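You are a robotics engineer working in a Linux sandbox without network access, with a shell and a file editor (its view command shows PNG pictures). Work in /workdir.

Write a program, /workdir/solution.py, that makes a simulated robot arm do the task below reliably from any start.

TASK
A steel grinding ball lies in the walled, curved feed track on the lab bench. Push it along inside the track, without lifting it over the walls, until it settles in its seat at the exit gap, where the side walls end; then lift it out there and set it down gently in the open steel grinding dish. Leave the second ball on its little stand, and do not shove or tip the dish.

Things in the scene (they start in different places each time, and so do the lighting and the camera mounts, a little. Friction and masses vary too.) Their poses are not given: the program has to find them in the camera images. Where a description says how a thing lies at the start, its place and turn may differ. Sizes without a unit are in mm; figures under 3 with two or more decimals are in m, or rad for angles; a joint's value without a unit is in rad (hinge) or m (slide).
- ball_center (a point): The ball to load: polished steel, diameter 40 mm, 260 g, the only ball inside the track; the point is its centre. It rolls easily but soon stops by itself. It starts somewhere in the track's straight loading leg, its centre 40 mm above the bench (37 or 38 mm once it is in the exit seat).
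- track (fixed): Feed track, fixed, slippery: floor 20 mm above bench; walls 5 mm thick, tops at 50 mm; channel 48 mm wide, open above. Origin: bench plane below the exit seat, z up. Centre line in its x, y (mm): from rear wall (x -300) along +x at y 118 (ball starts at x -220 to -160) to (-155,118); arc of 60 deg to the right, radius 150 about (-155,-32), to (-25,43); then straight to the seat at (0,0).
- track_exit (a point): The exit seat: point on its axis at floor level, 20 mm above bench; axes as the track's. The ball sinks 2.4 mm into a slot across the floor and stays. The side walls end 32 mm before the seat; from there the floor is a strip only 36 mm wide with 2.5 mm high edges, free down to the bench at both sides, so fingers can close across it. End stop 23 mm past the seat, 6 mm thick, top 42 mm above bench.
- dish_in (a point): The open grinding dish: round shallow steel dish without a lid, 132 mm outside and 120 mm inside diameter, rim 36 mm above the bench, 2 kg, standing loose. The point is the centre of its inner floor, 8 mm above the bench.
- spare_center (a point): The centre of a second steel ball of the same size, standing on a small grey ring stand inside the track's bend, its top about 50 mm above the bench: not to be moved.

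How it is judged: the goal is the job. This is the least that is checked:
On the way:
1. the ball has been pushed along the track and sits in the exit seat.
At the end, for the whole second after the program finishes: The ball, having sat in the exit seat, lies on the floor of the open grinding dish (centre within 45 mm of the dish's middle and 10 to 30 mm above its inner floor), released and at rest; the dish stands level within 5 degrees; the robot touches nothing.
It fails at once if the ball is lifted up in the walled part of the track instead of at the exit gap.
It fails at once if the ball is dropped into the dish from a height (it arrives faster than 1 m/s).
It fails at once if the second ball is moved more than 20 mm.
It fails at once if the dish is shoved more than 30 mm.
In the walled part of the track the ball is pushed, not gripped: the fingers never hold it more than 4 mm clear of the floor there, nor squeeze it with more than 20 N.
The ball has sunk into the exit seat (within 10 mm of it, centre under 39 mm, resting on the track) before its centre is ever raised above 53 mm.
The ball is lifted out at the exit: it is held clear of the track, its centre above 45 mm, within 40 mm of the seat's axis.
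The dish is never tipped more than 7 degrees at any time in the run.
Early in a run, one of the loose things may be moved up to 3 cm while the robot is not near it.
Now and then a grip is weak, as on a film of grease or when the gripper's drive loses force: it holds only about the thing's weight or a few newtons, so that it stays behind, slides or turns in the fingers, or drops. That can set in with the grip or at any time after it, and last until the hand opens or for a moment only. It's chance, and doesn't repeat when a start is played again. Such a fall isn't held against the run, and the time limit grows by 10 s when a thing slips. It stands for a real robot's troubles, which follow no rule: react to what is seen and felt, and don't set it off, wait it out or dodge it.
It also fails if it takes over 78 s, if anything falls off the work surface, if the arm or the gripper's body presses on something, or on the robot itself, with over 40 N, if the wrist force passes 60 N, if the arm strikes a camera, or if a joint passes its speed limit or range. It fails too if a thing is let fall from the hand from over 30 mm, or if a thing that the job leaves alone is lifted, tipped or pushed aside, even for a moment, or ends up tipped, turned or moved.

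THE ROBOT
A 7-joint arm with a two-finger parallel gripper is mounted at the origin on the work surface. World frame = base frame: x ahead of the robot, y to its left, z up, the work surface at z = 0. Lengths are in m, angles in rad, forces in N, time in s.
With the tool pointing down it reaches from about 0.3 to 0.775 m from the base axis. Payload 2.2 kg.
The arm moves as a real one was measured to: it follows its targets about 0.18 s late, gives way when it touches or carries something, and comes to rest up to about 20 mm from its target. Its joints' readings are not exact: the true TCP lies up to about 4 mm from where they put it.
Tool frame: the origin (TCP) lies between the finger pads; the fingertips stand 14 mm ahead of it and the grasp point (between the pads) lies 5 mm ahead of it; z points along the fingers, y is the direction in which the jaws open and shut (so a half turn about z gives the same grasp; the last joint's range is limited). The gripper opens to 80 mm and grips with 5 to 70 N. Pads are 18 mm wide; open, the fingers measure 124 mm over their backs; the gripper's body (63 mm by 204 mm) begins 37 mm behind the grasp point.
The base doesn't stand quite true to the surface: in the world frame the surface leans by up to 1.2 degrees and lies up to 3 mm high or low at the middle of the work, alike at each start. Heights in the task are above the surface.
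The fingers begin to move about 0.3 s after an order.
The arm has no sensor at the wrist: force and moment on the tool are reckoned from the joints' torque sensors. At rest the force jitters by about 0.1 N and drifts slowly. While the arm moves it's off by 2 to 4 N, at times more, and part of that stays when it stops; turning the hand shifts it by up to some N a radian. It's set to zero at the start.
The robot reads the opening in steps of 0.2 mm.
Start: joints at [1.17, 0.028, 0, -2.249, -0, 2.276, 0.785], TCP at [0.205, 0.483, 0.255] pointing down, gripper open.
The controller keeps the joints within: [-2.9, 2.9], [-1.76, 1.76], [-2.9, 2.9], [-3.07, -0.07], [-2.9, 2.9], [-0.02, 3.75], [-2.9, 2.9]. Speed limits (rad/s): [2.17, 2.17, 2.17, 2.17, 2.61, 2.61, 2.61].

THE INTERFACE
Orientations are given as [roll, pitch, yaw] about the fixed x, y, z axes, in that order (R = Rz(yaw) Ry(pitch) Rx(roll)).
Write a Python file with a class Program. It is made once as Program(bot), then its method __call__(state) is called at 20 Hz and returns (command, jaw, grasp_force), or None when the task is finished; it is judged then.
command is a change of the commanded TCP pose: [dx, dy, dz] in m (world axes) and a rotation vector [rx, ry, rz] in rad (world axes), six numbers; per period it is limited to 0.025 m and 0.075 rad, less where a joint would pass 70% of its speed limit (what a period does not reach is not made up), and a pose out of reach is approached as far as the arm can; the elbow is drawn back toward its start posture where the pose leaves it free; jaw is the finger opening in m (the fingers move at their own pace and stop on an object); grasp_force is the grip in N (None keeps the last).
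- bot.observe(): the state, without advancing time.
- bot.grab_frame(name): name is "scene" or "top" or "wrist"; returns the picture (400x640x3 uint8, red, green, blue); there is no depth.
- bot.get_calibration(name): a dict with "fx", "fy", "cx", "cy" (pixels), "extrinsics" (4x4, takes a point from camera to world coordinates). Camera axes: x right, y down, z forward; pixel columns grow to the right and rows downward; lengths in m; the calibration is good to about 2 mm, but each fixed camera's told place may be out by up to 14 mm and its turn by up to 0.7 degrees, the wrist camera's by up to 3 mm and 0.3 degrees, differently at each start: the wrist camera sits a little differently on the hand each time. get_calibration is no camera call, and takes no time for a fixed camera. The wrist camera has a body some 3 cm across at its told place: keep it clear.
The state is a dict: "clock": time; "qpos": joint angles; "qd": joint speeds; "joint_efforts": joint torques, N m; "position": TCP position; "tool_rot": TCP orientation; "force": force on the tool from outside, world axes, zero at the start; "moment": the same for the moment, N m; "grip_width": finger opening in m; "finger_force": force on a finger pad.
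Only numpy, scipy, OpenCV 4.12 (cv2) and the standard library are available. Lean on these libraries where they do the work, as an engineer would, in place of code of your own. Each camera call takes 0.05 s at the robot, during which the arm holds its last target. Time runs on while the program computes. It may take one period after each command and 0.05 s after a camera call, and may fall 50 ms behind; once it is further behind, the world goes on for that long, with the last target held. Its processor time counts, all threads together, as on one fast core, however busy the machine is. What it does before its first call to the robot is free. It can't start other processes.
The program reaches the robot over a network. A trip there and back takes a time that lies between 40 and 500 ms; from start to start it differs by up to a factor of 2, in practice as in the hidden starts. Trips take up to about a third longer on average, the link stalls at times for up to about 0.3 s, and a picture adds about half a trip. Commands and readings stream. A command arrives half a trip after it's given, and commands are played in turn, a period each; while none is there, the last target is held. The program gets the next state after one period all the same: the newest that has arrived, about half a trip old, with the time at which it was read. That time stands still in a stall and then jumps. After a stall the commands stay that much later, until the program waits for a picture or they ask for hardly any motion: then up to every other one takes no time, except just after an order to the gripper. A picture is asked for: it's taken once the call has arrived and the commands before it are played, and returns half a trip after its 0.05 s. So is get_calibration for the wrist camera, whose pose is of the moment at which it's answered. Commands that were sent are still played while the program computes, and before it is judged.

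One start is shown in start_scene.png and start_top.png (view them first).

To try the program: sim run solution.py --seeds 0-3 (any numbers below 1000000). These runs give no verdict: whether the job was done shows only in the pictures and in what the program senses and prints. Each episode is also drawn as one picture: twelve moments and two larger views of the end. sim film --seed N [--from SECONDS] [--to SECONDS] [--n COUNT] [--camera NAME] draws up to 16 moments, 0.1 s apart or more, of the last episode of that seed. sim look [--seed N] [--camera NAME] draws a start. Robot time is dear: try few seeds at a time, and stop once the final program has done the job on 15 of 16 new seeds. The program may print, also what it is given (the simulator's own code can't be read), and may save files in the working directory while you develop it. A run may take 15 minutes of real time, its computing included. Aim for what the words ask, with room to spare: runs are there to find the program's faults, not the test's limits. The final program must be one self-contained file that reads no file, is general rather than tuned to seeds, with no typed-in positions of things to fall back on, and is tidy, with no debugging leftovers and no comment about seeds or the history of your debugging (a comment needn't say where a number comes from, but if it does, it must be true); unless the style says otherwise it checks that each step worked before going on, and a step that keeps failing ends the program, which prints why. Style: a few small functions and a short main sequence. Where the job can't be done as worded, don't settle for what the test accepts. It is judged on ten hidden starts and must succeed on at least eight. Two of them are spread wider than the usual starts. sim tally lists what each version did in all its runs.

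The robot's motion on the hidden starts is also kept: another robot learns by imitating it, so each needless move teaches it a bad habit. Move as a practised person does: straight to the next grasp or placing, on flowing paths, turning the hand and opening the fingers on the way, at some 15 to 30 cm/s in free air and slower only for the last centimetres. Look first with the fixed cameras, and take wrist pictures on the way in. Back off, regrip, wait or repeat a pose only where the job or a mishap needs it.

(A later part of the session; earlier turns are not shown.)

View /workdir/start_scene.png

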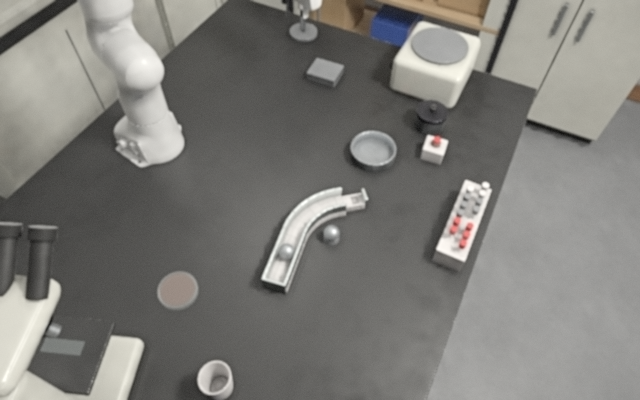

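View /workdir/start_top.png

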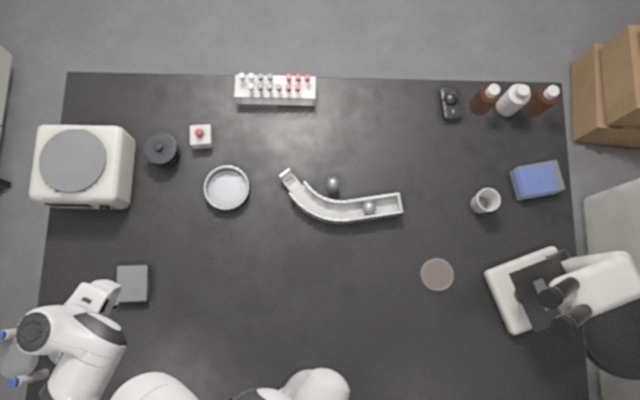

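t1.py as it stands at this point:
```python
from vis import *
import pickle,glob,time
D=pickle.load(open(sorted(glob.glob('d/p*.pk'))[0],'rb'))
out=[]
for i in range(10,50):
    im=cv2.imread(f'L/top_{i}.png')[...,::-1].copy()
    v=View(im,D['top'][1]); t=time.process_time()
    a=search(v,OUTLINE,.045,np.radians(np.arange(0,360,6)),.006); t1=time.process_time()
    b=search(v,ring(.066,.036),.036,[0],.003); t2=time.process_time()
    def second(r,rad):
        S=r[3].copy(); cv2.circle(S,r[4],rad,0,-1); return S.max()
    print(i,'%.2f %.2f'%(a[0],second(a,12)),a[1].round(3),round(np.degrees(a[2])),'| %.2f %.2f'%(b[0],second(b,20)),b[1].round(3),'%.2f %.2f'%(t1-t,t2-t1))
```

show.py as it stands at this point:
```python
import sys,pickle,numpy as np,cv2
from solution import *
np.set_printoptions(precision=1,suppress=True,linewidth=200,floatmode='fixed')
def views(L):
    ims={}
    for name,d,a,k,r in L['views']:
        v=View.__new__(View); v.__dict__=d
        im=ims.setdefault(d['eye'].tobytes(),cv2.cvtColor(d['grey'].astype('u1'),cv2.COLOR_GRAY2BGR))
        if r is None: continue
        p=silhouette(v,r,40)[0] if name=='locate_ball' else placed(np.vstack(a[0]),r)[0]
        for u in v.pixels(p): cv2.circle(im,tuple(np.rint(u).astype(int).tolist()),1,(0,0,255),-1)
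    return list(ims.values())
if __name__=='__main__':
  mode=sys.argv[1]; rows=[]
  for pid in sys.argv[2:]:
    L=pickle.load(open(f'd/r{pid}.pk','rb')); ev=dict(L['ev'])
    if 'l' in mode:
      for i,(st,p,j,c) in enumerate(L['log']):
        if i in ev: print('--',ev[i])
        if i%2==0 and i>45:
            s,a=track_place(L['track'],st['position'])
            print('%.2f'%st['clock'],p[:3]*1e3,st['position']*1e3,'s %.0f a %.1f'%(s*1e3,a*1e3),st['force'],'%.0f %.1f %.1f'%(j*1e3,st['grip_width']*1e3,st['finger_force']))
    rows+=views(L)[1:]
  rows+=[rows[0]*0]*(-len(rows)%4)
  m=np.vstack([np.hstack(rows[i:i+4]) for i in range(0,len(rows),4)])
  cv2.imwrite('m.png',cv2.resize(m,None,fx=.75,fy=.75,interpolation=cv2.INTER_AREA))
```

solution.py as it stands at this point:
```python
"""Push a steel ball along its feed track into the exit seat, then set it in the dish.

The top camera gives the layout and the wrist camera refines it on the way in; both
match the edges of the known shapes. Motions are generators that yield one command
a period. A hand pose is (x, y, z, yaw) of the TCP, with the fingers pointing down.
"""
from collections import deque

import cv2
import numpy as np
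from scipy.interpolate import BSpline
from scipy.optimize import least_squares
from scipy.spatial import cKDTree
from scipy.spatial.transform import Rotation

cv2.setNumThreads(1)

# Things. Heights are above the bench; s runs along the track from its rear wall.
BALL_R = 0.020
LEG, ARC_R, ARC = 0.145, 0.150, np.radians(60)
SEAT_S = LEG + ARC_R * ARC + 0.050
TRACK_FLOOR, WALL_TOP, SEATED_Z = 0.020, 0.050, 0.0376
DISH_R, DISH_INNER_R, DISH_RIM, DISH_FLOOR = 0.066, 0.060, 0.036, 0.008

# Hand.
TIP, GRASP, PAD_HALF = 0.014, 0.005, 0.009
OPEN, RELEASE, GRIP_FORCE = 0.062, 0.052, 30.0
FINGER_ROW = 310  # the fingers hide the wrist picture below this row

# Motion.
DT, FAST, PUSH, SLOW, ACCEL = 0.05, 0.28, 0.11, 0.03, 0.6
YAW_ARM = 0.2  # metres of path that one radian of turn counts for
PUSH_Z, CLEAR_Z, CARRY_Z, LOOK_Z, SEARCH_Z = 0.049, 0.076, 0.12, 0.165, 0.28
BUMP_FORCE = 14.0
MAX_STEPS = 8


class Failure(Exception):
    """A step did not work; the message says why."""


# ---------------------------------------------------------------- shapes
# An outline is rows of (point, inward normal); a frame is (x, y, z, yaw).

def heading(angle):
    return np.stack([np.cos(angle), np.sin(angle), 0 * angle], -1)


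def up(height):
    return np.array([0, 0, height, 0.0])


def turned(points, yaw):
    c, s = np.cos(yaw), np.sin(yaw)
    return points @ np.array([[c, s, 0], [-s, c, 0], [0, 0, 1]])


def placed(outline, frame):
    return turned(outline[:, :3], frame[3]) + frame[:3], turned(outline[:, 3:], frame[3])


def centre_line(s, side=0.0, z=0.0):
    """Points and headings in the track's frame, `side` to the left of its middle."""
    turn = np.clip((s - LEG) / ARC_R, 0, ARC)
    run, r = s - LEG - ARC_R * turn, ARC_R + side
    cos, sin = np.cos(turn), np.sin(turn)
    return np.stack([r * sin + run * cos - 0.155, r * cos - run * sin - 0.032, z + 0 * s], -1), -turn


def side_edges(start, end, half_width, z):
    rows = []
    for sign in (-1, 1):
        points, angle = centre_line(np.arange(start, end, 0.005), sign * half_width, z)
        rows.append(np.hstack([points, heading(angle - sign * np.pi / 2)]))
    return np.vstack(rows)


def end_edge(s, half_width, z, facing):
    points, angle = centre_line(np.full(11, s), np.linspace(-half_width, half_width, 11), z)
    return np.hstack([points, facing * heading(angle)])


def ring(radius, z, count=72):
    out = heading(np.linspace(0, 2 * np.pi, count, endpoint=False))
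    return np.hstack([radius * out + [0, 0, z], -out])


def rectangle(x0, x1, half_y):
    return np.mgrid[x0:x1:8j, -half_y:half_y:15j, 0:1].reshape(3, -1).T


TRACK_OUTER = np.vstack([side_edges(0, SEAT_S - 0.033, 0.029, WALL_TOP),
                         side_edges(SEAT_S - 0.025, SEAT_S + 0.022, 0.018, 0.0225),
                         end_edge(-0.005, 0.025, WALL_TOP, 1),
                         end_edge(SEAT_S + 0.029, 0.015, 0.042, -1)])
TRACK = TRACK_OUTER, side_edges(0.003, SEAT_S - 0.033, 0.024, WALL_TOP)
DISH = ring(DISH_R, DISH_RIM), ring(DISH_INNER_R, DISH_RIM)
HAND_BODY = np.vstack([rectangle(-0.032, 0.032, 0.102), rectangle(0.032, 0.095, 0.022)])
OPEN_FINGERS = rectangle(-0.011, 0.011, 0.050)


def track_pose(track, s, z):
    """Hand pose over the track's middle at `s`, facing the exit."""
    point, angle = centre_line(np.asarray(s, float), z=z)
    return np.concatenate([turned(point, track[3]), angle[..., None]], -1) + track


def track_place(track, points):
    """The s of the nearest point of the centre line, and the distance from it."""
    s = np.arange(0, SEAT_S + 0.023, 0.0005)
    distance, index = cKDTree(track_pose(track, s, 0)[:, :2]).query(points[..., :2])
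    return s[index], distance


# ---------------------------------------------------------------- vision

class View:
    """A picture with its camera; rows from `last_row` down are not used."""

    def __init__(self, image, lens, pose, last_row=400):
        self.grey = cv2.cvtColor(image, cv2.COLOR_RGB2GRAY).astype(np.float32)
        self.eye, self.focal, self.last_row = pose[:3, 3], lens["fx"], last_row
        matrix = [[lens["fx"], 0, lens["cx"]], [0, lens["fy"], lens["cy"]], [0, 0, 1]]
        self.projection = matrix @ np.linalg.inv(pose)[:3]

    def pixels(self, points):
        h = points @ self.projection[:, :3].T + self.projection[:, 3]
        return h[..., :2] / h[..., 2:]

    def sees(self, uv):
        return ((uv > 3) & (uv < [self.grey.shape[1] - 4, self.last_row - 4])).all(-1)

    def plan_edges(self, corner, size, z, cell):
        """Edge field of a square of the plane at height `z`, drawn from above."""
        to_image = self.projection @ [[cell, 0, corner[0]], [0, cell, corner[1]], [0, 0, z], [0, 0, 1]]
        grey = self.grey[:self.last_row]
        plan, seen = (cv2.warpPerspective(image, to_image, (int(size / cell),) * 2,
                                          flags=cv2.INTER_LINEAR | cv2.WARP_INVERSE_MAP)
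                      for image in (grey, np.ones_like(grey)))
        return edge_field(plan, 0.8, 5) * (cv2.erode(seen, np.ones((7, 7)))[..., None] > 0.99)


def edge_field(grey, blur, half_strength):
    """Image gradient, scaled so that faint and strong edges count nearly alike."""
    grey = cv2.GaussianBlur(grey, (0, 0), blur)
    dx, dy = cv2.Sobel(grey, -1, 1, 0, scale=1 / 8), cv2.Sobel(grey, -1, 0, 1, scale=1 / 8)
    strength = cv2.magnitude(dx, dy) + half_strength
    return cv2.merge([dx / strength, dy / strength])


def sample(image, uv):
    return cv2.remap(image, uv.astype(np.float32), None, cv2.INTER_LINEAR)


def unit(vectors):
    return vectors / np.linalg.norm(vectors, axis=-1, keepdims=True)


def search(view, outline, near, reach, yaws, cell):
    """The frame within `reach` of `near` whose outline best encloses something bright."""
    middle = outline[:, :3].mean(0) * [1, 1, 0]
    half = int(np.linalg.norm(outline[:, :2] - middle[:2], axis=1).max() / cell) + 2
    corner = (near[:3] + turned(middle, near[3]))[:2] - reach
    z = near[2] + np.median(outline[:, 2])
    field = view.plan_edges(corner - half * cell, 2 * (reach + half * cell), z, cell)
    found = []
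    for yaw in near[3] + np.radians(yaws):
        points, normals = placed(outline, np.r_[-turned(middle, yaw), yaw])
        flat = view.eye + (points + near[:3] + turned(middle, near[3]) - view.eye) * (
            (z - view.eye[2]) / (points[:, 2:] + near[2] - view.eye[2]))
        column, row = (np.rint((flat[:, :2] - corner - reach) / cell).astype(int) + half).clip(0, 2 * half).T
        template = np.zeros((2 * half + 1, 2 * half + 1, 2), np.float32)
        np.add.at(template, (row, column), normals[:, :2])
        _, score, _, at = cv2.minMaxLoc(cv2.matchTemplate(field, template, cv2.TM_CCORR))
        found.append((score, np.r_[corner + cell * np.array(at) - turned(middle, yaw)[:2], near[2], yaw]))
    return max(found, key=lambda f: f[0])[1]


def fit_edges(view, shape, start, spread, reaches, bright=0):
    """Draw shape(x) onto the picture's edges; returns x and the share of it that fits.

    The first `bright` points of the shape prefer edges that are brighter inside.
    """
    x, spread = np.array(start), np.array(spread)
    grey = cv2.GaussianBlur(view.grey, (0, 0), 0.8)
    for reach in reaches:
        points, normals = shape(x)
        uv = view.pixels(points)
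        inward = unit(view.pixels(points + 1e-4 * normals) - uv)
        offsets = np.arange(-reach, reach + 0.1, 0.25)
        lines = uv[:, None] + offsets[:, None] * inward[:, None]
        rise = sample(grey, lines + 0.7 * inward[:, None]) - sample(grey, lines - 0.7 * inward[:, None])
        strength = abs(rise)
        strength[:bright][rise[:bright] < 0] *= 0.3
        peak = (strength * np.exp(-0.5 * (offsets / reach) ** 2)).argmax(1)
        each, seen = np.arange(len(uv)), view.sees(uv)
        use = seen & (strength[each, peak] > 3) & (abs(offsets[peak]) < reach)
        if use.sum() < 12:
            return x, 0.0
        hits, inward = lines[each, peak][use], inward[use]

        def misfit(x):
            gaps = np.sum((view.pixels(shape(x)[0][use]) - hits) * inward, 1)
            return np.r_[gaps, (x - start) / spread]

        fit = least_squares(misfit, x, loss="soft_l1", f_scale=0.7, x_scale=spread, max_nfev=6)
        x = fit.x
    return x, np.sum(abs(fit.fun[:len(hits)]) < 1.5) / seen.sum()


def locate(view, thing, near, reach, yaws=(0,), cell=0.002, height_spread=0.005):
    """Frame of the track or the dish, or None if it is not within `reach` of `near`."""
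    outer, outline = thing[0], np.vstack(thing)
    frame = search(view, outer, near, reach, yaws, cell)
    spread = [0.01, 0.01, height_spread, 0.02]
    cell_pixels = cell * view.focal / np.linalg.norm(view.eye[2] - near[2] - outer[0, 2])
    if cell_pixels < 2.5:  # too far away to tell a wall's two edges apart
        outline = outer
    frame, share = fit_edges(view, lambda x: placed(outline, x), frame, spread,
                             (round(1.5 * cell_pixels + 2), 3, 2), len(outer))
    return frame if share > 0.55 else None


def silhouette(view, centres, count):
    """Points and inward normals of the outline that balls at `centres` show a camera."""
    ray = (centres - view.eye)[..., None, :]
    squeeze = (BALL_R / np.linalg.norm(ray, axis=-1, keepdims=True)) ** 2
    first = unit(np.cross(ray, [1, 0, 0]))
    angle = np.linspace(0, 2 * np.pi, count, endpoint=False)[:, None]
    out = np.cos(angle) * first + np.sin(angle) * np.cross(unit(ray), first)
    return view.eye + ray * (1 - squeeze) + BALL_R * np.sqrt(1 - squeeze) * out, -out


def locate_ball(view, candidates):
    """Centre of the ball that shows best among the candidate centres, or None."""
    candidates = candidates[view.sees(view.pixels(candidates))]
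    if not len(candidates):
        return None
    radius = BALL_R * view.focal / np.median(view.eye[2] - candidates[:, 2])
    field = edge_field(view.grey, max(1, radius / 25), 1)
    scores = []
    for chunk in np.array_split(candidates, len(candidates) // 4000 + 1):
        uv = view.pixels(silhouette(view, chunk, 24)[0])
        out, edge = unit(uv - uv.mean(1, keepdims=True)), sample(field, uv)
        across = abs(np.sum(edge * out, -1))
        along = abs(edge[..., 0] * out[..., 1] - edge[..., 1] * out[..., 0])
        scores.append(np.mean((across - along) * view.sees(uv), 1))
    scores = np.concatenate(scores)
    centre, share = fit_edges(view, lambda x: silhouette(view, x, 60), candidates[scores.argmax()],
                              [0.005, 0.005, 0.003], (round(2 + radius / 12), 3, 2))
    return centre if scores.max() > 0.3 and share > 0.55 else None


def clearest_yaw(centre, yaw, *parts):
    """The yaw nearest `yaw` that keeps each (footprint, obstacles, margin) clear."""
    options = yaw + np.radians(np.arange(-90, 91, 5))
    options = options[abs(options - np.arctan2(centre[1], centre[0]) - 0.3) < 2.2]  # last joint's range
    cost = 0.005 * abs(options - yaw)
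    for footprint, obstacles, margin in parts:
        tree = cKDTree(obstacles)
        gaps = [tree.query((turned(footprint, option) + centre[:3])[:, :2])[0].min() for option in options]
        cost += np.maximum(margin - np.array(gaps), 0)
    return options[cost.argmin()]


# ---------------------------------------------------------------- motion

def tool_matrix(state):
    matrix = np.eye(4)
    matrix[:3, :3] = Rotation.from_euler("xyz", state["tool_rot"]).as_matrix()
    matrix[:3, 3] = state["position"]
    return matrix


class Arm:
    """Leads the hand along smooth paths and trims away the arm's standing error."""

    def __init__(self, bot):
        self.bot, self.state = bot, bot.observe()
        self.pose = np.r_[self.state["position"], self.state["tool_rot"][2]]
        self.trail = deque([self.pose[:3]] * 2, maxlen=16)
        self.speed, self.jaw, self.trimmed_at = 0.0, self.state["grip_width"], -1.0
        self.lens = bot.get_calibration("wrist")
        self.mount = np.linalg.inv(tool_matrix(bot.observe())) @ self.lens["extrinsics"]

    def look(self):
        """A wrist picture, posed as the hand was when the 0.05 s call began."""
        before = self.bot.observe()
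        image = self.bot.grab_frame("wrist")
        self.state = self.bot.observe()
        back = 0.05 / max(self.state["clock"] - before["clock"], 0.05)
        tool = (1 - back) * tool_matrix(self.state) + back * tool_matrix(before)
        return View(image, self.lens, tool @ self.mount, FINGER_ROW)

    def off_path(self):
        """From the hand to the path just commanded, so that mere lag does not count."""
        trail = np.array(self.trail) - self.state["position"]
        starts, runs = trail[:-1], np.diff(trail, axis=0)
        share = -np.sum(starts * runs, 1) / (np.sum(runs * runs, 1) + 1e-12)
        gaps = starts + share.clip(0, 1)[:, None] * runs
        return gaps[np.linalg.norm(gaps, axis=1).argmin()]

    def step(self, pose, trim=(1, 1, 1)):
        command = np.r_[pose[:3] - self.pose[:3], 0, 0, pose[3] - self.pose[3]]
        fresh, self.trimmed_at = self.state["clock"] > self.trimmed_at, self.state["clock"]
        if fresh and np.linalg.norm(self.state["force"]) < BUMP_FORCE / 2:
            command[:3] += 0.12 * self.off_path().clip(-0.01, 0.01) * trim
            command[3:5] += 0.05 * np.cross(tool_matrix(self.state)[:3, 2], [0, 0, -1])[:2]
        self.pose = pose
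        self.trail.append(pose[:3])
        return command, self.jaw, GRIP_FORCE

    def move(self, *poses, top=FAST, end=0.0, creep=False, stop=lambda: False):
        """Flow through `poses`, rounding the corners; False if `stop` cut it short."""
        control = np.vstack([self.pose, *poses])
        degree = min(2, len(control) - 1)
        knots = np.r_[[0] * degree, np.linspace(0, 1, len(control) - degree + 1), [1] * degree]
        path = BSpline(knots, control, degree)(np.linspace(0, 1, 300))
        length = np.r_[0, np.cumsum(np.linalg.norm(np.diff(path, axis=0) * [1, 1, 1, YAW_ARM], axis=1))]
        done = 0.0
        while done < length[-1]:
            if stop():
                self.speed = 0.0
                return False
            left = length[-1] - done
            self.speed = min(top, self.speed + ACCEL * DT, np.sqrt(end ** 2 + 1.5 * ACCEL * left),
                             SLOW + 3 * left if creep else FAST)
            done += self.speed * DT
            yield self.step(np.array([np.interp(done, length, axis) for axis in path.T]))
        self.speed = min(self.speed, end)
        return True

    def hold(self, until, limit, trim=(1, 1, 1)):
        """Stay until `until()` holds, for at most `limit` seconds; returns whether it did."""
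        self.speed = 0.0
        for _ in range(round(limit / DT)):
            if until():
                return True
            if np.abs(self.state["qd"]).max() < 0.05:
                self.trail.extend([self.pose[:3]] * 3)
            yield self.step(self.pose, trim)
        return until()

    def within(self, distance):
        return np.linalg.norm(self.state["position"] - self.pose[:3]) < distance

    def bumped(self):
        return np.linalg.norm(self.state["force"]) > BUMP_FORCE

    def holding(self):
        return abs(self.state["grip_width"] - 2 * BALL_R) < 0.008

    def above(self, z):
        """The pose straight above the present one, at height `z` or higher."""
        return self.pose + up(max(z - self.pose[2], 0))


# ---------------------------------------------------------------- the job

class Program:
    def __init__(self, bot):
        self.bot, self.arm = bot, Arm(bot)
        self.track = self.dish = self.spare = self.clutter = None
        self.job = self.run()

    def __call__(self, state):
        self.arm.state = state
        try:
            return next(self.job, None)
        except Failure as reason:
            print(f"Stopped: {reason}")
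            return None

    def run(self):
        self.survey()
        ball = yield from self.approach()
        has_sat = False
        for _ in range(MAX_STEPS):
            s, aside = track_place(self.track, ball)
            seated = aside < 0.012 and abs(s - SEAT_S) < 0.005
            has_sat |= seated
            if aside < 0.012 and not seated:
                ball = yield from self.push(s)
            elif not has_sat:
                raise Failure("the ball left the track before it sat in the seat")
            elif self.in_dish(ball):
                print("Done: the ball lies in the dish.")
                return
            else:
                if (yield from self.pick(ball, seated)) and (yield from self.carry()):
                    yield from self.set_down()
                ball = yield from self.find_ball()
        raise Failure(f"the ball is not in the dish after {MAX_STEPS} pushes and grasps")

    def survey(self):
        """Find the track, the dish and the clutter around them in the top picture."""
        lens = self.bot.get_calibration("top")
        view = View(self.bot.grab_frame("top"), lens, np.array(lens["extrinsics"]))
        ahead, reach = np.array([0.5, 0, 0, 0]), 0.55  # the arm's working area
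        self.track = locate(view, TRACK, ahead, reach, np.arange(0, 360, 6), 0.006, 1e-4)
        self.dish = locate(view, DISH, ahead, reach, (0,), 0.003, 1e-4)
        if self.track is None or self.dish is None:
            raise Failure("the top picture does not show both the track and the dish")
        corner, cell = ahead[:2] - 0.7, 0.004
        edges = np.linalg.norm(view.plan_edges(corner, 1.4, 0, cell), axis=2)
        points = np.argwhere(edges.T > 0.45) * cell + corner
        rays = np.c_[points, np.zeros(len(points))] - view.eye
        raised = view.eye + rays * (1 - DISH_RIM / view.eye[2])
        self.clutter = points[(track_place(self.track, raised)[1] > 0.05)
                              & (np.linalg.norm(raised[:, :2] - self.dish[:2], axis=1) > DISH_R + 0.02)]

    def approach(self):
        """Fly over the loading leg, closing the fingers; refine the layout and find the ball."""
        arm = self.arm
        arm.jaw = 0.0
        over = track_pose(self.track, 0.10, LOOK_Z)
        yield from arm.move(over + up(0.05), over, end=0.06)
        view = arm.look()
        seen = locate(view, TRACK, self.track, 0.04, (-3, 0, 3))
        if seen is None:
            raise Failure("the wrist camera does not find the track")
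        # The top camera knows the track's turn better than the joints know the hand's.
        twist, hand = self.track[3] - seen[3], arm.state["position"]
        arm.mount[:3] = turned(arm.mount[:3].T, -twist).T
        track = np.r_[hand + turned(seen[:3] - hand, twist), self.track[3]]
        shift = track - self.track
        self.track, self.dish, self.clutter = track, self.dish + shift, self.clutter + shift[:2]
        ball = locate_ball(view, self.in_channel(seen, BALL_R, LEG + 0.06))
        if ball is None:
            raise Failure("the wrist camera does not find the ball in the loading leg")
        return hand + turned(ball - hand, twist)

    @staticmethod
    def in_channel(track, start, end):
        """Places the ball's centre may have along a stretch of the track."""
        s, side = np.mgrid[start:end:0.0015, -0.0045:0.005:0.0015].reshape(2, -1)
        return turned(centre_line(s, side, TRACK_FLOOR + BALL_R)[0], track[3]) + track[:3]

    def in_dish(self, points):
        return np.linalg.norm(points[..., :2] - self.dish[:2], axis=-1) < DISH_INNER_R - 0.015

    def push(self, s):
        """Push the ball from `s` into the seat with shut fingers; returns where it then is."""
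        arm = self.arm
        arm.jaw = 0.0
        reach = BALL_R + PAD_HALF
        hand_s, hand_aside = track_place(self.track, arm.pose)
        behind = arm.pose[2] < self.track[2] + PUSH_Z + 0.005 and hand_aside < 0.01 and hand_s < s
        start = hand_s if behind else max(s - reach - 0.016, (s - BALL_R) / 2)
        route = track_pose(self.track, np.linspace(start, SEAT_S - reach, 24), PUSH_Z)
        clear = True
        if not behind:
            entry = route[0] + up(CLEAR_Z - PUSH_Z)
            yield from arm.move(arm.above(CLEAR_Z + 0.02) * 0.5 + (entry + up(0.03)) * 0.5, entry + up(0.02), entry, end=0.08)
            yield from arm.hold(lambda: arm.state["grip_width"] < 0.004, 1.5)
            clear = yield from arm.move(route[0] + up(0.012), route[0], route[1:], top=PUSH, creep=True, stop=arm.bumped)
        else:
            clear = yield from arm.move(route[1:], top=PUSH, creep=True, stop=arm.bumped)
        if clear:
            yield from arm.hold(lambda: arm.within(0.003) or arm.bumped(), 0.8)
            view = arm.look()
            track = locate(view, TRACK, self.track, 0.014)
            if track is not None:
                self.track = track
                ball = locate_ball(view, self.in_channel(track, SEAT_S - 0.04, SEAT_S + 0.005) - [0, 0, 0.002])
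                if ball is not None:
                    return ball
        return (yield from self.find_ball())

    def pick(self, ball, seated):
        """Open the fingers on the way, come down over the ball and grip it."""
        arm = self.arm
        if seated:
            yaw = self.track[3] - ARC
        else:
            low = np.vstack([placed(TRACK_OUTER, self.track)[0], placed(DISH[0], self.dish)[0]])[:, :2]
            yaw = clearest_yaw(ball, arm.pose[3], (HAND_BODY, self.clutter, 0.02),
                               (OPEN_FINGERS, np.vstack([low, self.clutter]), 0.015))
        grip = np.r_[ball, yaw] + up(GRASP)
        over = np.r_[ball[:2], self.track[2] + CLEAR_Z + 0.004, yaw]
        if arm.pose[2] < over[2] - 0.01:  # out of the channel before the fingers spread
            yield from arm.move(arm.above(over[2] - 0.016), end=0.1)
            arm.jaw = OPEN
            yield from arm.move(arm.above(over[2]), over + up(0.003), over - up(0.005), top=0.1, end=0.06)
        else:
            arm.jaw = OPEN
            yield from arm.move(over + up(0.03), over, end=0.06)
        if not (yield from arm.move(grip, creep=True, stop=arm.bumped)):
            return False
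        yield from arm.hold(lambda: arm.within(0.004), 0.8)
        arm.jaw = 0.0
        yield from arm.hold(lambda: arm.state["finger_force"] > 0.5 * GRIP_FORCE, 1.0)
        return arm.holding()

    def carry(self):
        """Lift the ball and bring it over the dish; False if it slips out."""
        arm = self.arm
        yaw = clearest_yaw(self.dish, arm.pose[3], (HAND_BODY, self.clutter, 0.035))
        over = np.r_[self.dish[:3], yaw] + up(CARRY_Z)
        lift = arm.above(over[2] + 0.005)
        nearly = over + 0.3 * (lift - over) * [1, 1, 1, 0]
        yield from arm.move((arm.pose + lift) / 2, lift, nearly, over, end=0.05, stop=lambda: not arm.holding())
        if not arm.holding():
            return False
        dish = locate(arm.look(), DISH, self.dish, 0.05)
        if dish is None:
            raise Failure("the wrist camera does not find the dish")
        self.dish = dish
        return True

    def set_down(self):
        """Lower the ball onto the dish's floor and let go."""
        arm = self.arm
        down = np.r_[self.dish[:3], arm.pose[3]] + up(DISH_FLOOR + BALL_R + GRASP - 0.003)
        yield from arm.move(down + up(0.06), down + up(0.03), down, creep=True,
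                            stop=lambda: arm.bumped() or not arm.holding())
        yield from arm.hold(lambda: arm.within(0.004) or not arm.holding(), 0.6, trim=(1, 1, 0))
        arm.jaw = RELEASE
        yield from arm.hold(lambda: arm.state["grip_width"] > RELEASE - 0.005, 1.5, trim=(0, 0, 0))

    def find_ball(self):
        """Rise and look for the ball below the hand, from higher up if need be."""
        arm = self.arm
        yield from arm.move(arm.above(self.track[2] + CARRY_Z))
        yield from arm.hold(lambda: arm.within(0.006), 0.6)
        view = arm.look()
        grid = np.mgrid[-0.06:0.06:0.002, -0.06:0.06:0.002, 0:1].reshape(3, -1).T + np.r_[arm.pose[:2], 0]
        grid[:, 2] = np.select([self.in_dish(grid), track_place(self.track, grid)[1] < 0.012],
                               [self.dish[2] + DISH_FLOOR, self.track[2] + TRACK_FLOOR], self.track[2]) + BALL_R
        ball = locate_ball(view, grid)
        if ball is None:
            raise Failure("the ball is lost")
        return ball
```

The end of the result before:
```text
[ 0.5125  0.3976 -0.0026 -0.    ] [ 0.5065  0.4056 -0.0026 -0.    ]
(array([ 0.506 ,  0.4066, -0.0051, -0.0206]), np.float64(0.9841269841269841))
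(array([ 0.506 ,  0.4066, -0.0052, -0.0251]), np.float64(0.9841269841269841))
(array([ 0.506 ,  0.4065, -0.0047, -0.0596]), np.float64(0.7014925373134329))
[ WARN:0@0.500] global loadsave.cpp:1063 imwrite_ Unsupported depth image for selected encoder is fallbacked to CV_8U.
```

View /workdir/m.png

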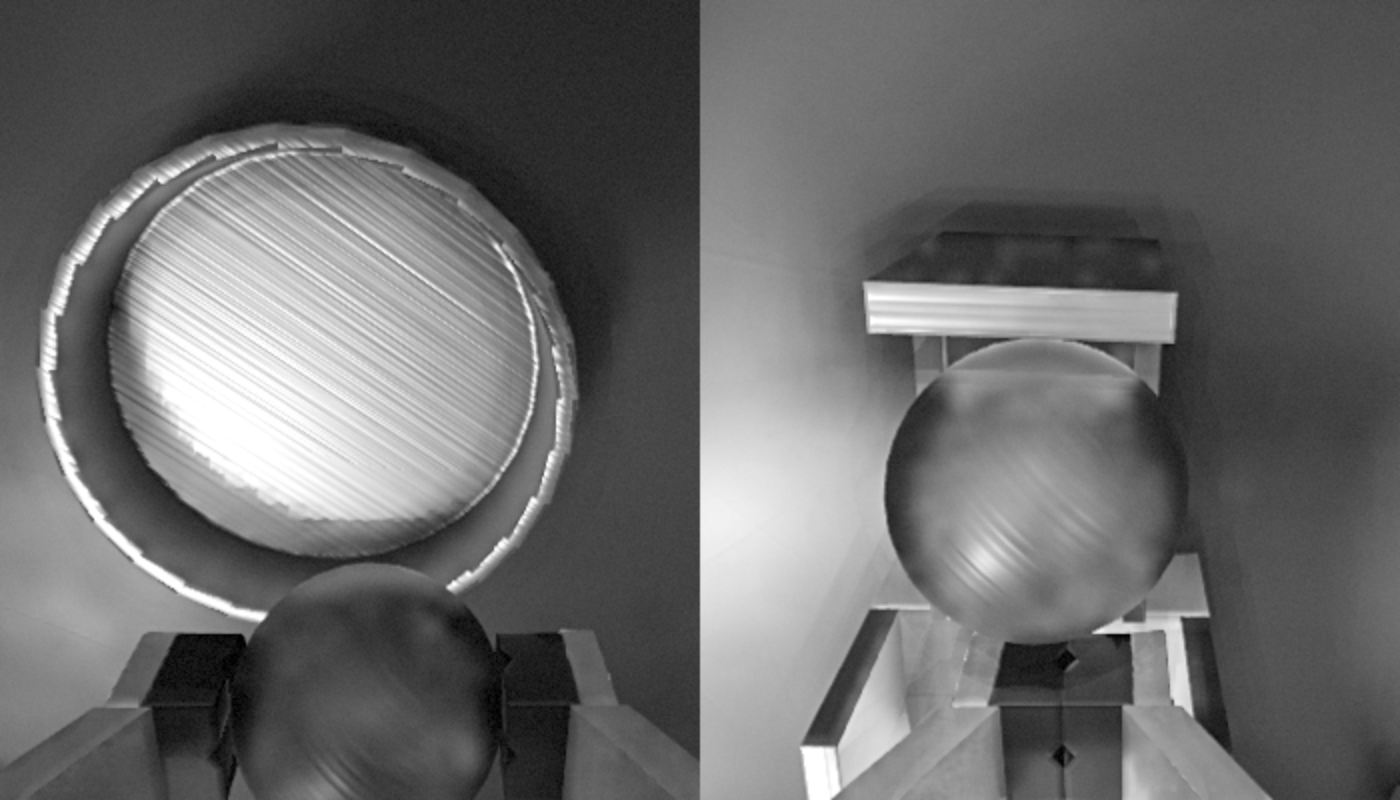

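```bash
cd /workdir; python3 - <<'E'
s=open('solution.py').read()
def rep(a,b):
    global s
    assert s.count(a)==1,a
    s=s.replace(a,b)
rep("DISH_R, DISH_INNER_R, DISH_RIM, DISH_FLOOR = 0.066, 0.060, 0.036, 0.008","DISH_R, DISH_RIM, DISH_FLOOR = 0.066, 0.036, 0.008")
rep("TRACK_FLOOR, WALL_TOP, SEATED_Z = 0.020, 0.050, 0.0376","TRACK_FLOOR, WALL_TOP, STOP_TOP, SPARE_Z = 0.020, 0.050, 0.042, 0.030")
rep("0.05, 0.28, 0.11, 0.03, 0.6","0.05, 0.28, 0.12, 0.03, 0.6")
rep("def side_edges(start, end, half_width, z):","def side_edges(start, end, half_width, z, step=0.005):")
rep("np.arange(start, end, 0.005)","np.arange(start, end, step)")
a=s.index("TRACK_OUTER = np"); b=s.index("HAND_BODY =")
s=s[:a]+'''TRACK = np.vstack([side_edges(0, SEAT_S - 0.033, 0.029, WALL_TOP),
                   side_edges(SEAT_S - 0.025, SEAT_S + 0.022, 0.018, 0.0225),
                   end_edge(-0.005, 0.025, WALL_TOP, 1),
                   end_edge(SEAT_S + 0.029, 0.015, STOP_TOP, -1)])
CHANNEL = side_edges(0.003, SEAT_S - 0.033, 0.024, WALL_TOP)
END_STOP = np.vstack([end_edge(SEAT_S + 0.029, 0.020, STOP_TOP, -1),
                      end_edge(SEAT_S + 0.023, 0.020, STOP_TOP, 1),
                      side_edges(SEAT_S + 0.0245, SEAT_S + 0.028, 0.022, STOP_TOP, 0.001)])
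DISH = ring(DISH_R, DISH_RIM)
'''+s[b:]
a=s.index("def locate(view"); b=s.index("def silhouette")
s=s[:a]+'''def locate(view, outline, near, reach, yaws=(0,), cell=0.002, inner=None):
    """Frame of an outline within `reach` of `near`, or None; `inner` edges also give its height."""
    frame = search(view, outline, near, reach, yaws, cell)
    edges = outline if inner is None else np.vstack([outline, inner])
    spread = [0.01, 0.01, 1e-5 if inner is None else 0.005, 0.02]
    cell_pixels = cell * view.focal / (view.eye[2] - near[2] - outline[0, 2])
    frame, share = fit_edges(view, lambda x: placed(edges, x), frame, spread,
                             (round(1.5 * cell_pixels + 2), 4, 3), len(outline))
    return frame if share > 0.5 else None


'''+s[b:]
rep("0.006, 1e-4)","0.006)");rep("0.003, 1e-4)","0.003)")
rep("0.04, (-3, 0, 3))","0.04, (-3, 0, 3), inner=CHANNEL)")
rep("placed(TRACK_OUTER, self.track)[0], placed(DISH[0], self.dish)[0]","placed(TRACK, self.track)[0], placed(DISH, self.dish)[0]")
rep("creep=False","creep=None")
rep("""        length = np.r_[0, np.cumsum(np.linalg.norm(np.diff(path, axis=0) * [1, 1, 1, YAW_ARM], axis=1))]
""","""        runs = np.diff(path, axis=0)
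        length = np.r_[0, np.cumsum(np.maximum(np.linalg.norm(runs[:, :3], axis=1), YAW_ARM * abs(runs[:, 3])))]
""")
rep("SLOW + 3 * left if creep else FAST","FAST if creep is None else SLOW + 3 * max(left - creep, 0)")
rep('''        """Flow through `poses`, rounding the corners; False if `stop` cut it short."""''','''        """Flow through `poses`, rounding the corners; False if `stop` cut it short.

        The move finishes at speed `end`, or eases into a slow last stretch of length `creep`.
        """''')
rep("""    def bumped(self):""","""    def still(self):
        return np.abs(self.state["qd"]).max() < 0.03

    def bumped(self):""")
rep("""np.abs(self.state["qd"]).max() < 0.05:""","self.still():")
rep("self.track = self.dish = self.spare = self.clutter = None","self.track = self.dish = self.clutter = self.top_view = self.top_error = None")
rep("""        view = View(self.bot.grab_frame("top")""","""        view = self.top_view = View(self.bot.grab_frame("top")""")
rep("""        shift = track - self.track
""","""        shift = self.top_error = track - self.track
""")
rep("< DISH_INNER_R - 0.015","< DISH_R - 0.01")
a=s.index("    def push(self"); 
s=s[:a]+'''    def push(self, s):
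        """Push the ball from `s` into the seat with shut fingers; returns where it then is."""
        arm = self.arm
        arm.jaw = 0.0
        start = max(s - BALL_R - PAD_HALF - 0.016, (s - BALL_R) / 2)
        route = track_pose(self.track, np.linspace(start, SEAT_S - BALL_R - PAD_HALF, 24), PUSH_Z)
        entry = route[0] + up(CLEAR_Z - PUSH_Z)
        if arm.pose[2] < entry[2]:
            yield from arm.move(arm.above(entry[2] + 0.01))
        yield from arm.move(entry + up(0.035), entry, end=0.09)
        if not (yield from arm.hold(lambda: arm.state["grip_width"] < 0.004, 1.5)):
            raise Failure("the fingers do not shut")
        ball = None
        if (yield from arm.move(route[0] + up(0.01), route, top=PUSH, creep=0, stop=arm.bumped)):
            yield from arm.hold(lambda: arm.within(0.004) or arm.bumped(), 0.8)
            view = arm.look()
            end = locate(view, END_STOP, self.track, 0.012, cell=0.001)
            if end is not None:
                self.track[:2] = end[:2]
            ball = locate_ball(view, self.in_channel(self.track, SEAT_S - 0.03, SEAT_S + 0.008) - [0, 0, 0.002])
        return ball if ball is not None else (yield from self.find_ball())

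    def grasp_yaw(self, ball):
        """Across the strip at the seat; elsewhere wherever the fingers and hand have room."""
        if track_place(self.track, ball)[1] < 0.012:
            return self.track[3] - ARC
        low = np.vstack([placed(TRACK, self.track)[0], placed(DISH, self.dish)[0]])[:, :2]
        return clearest_yaw(ball, self.arm.pose[3], (HAND_BODY, self.clutter, 0.02),
                            (OPEN_FINGERS, np.vstack([low, self.clutter]), 0.015))

    def pick(self, ball):
        """Open the fingers on the way, come down over the ball and grip it."""
        arm = self.arm
        grip = np.r_[ball, self.grasp_yaw(ball)] + up(GRASP - 0.002)
        over = grip + up(self.track[2] + CLEAR_Z - grip[2])
        if arm.pose[2] < over[2] - 0.01:  # the fingers must leave the channel before they spread
            yield from arm.move(arm.above(over[2] - 0.02), end=0.09)
            arm.jaw = OPEN
            yield from arm.move(arm.above(over[2] + 0.003), over + up(0.005), over - up(0.005), top=0.09, end=0.06)
        else:
            arm.jaw = OPEN
            yield from arm.move(over + up(0.02), over, end=0.06)
        yield from arm.hold(lambda: arm.state["grip_width"] > 0.005, 1.0)
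        if not (yield from arm.move(grip, creep=0, stop=arm.bumped)):
            return False
        yield from arm.hold(lambda: arm.within(0.008), 0.8)
        arm.jaw = 0.0
        yield from arm.hold(lambda: arm.state["finger_force"] > GRIP_FORCE / 2, 1.0)
        return arm.holding()

    def carry(self):
        """Lift the ball and bring it over the dish; False if it slips out."""
        arm = self.arm
        yaw = clearest_yaw(self.dish, arm.pose[3], (HAND_BODY, self.clutter, 0.035))
        over = np.r_[self.dish[:3], yaw] + up(CARRY_Z)
        lift = arm.above(over[2] + 0.005)
        nearly = over + 0.3 * (lift - over) * [1, 1, 1, 0]
        yield from arm.move((arm.pose + lift) / 2, lift, nearly, over, end=0.05, stop=lambda: not arm.holding())
        if not arm.holding():
            return False
        dish = locate(arm.look(), DISH, self.dish, 0.05)
        if dish is None:
            raise Failure("the wrist camera does not find the dish")
        self.dish = dish
        return True

    def set_down(self):
        """Lower the ball until the dish's floor holds the hand back, and let go."""
        arm = self.arm
        down = np.r_[self.dish[:3], arm.pose[3]] + up(DISH_FLOOR + BALL_R + GRASP - 0.007)
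        route = down + up(0.06), down + up(0.03), down
        for _ in range(3):
            yield from arm.move(*route, creep=0.014, stop=lambda: arm.bumped() or not arm.holding())
            yield from arm.hold(arm.still, 0.5, trim=(1, 1, 0))
            if arm.state["position"][2] > arm.pose[2] + 0.004 or not arm.holding():
                break
            route = [arm.pose - up(0.005)]
        else:
            raise Failure("the ball does not touch the dish's floor")
        if arm.holding() and arm.state["position"][2] > down[2] + 0.025:
            raise Failure("the hand is blocked above the dish's floor")
        arm.jaw = RELEASE
        if not (yield from arm.hold(lambda: arm.state["grip_width"] > RELEASE - 0.008, 1.5, trim=(0, 0, 0))):
            raise Failure("the fingers do not open")

    def resting_places(self, centre, reach, step):
        """Places around `centre` where the ball could lie, away from the spare ball."""
        places = square_grid(centre, reach, step)
        places[:, 2] = BALL_R + self.track[2] + np.select(
            [self.in_dish(places), track_place(self.track, places)[1] < 0.012], [DISH_FLOOR, TRACK_FLOOR - 0.001])
        on_bench = places[:, 2] < self.track[2] + BALL_R + 0.001
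        return places[~on_bench | (np.linalg.norm(places[:, :2] - self.spare[:2], axis=1) > 0.045)]

    def look_from(self, *route):
        """Go along `route`, let the hand come nearly to rest and take a wrist picture."""
        yield from self.arm.move(*route)
        yield from self.arm.hold(lambda: self.arm.within(0.008), 0.6)
        return self.arm.look()

    def find_ball(self):
        """Rise and look for the ball below the hand; if it has rolled off, look from higher up."""
        arm = self.arm
        close = self.track[2] + CARRY_Z
        spot = arm.above(close)
        for _ in range(4):
            view = yield from self.look_from(spot)
            ball = locate_ball(view, self.resting_places(spot, 0.045, 0.002))
            if ball is not None and (self.in_dish(ball) or np.linalg.norm(ball[:2] - spot[:2]) < 0.006):
                return ball
            if ball is None:
                view = yield from self.look_from(arm.above(SEARCH_Z))
                dish = locate(view, DISH, self.dish, 0.05)
                self.dish = self.dish if dish is None else dish
                ball = locate_ball(view, self.resting_places(spot, 0.3, 0.003))
                if ball is None:
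                    raise Failure("the ball is lost")
                if self.in_dish(ball):
                    return ball
            spot = np.r_[ball[:2], close, self.grasp_yaw(ball)]
        raise Failure("the ball does not come to rest in view")
'''
rep("self.pick(ball, seated)","self.pick(ball)")
rep("""def rectangle(""","""def square_grid(centre, reach, step, z=0.0):
    return np.mgrid[-reach:reach:step, -reach:reach:step, 0:1].reshape(3, -1).T + [centre[0], centre[1], z]


def rectangle(""")
rep("self.clutter = self.top_view = self.top_error = None","self.spare = self.clutter = None")
rep("view = self.top_view = View","view = View")
rep("shift = self.top_error = track","shift = track")
rep("""        self.track, self.dish, self.clutter = track, self.dish + shift, self.clutter + shift[:2]
""","""        self.track, self.dish = track, self.dish + shift
        self.spare, self.clutter = self.spare + shift[:2], self.clutter + shift[:2]
""")
rep("""        corner, cell = ahead""","""        bend = turned(BEND_CENTRE, self.track[3]) + self.track[:3]
        places = square_grid(bend, ARC_R, 0.003, SPARE_Z)
        inside = (np.linalg.norm(places - bend, axis=1) < ARC_R) & (track_place(self.track, places)[1] > 0.045)
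        spare = locate_ball(view, places[inside])
        self.spare = (bend if spare is None else spare)[:2]
        corner, cell = ahead""")
rep("SEAT_S = LEG","BEND_CENTRE = np.array([-0.155, -0.032, 0])\nSEAT_S = LEG")
rep("""    return np.stack([r * sin + run * cos - 0.155, r * cos - run * sin - 0.032, z + 0 * s], -1), -turn""","""    return np.stack([r * sin + run * cos, r * cos - run * sin, z + 0 * s], -1) + BEND_CENTRE, -turn""")
rep("""        self.speed = 0.0
        for _ in range(round(limit / DT)):
            if until():
                return True
""","""        for _ in range(round(limit / DT)):
            if until():
                return True
            self.speed = 0.0
""")
rep("route[0] + up(0.01), route, top","route[0] + up(0.01), route, top")
open('solution.py','w').write(s)
E
sed -i 's/placed(np.vstack(a\[0\]),r)/placed(a[0],r)/' show.py
cat > t7.py <<'E'
import pickle,glob,time,solution
from solution import *
np.set_printoptions(precision=3,suppress=True)
D=pickle.load(open(sorted(glob.glob('d/p*.pk'))[0],'rb'))
class B:
    def observe(s): return D['st']
    def get_calibration(s,n): return D[n][1]
    def grab_frame(s,n): return s.im
out=[]
for i in range(10,50):
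    b=B(); b.im=cv2.imread(f'L/top_{i}.png')[...,::-1].copy()
    p=Program(b); t=time.process_time(); p.survey(); t=time.process_time()-t
    y0=p.track[3]-ARC; y=clearest_yaw(p.dish,y0,(HAND_BODY,p.clutter,.035))
    gap=cKDTree(p.clutter).query((turned(HAND_BODY,y)+p.dish[:3])[:,:2])[0].min()
    print(i,'%.2f'%t,turned(np.r_[p.spare,0]-p.track[:3],-p.track[3]),'yaw %.0f -> %.0f gap %.3f'%(np.degrees(y0),np.degrees(y),gap))
    v=View(b.im,D['top'][1],D['top'][1]['extrinsics']); im=b.im.copy()
    for P,c in((np.c_[p.clutter,0*p.clutter[:,0]],(255,0,0)),(turned(HAND_BODY,y)+p.dish[:3],(0,255,0)),(np.r_[p.spare,.03][None],(0,0,255))):
        for u in np.rint(v.pixels(P)).astype(int):
            if 0<=u[0]<640 and 0<=u[1]<400: im[u[1],u[0]]=c
    out.append(im[70:310,80:480])
cv2.imwrite('m.png',np.vstack([np.hstack(out[i:i+5]) for i in range(0,40,5)])[...,::-1])
E
python3 t7.py
```

View /workdir/m.png

```text
10 0.37 [-0.133  0.046 -0.   ] yaw 8 -> 13 gap 0.003
11 0.37 [-0.12   0.037 -0.   ] yaw 6 -> 6 gap 0.002
12 0.36 [-0.121  0.038 -0.   ] yaw 11 -> -69 gap 0.011
13 0.36 [-0.123  0.046 -0.   ] yaw 14 -> 79 gap 0.022
14 0.36 [-0.118  0.053 -0.   ] yaw 33 -> -27 gap 0.011
15 0.36 [-0.134  0.044 -0.   ] yaw 5 -> -45 gap 0.040
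16 0.36 [-0.143  0.042 -0.   ] yaw 18 -> -72 gap 0.022
17 0.34 [-0.124  0.023 -0.   ] yaw 16 -> 86 gap 0.009
18 0.34 [-0.133  0.023 -0.   ] yaw 6 -> 1 gap 0.014
19 0.34 [-0.139  0.046 -0.   ] yaw 7 -> -73 gap 0.038
20 0.33 [-0.124  0.032 -0.   ] yaw 22 -> 47 gap 0.003
21 0.34 [-0.119  0.038 -0.   ] yaw 9 -> 24 gap 0.011
22 0.33 [-0.144  0.032 -0.   ] yaw 28 -> 33 gap 0.012
23 0.34 [-0.125  0.059 -0.   ] yaw 7 -> -3 gap 0.005
24 0.35 [-0.124  0.042 -0.   ] yaw 21 -> 26 gap 0.002
25 0.35 [-0.142  0.024 -0.   ] yaw 19 -> -26 gap 0.028
26 0.34 [-0.126  0.028 -0.   ] yaw 27 -> 42 gap 0.005
27 0.35 [-0.138  0.043 -0.   ] yaw 14 -> -6 gap 0.006
28 0.35 [-0.131  0.039 -0.   ] yaw 5 -> 5 gap 0.001
29 0.35 [-0.144  0.025 -0.   ] yaw 15 -> 50 gap 0.010
30 0.35 [-0.134  0.034 -0.   ] yaw 27 -> -63 gap 0.025
31 0.34 [-0.115  0.031 -0.   ] yaw 19 -> 19 gap 0.038
32 0.33 [-0.122  0.03  -0.   ] yaw 17 -> 27 gap 0.002
33 0.35 [-0.139  0.035 -0.   ] yaw 12 -> 12 gap 0.000
34 0.35 [-0.13   0.043 -0.   ] yaw 26 -> -44 gap 0.016
35 0.34 [-0.116  0.039 -0.   ] yaw 37 -> 42 gap 0.001
36 0.35 [-0.131  0.022 -0.   ] yaw 18 -> 23 gap 0.002
37 0.35 [-0.138  0.026 -0.   ] yaw 30 -> 85 gap 0.016
38 0.34 [-0.133  0.029 -0.   ] yaw 25 -> -30 gap 0.018
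39 0.34 [-0.121  0.036 -0.   ] yaw 16 -> -39 gap 0.011
40 0.35 [-0.129  0.041 -0.   ] yaw 8 -> 8 gap 0.001
41 0.34 [-0.149  0.034 -0.   ] yaw 32 -> 27 gap 0.002
42 0.34 [-0.142  0.03  -0.   ] yaw 27 -> 27 gap 0.001
43 0.35 [-0.131  0.034 -0.   ] yaw 33 -> 53 gap 0.004
44 0.36 [-0.124  0.034 -0.   ] yaw 39 -> 39 gap 0.001
45 0.35 [-0.137  0.031 -0.   ] yaw 33 -> 53 gap 0.032
46 0.36 [-0.131  0.036 -0.   ] yaw 26 -> 26 gap 0.001
47 0.35 [-0.123  0.022 -0.   ] yaw 10 -> 40 gap 0.009
48 0.35 [-0.122  0.024 -0.   ] yaw 27 -> 67 gap 0.010
49 0.37 [-0.131  0.022 -0.   ] yaw 27 -> 32 gap 0.002
```

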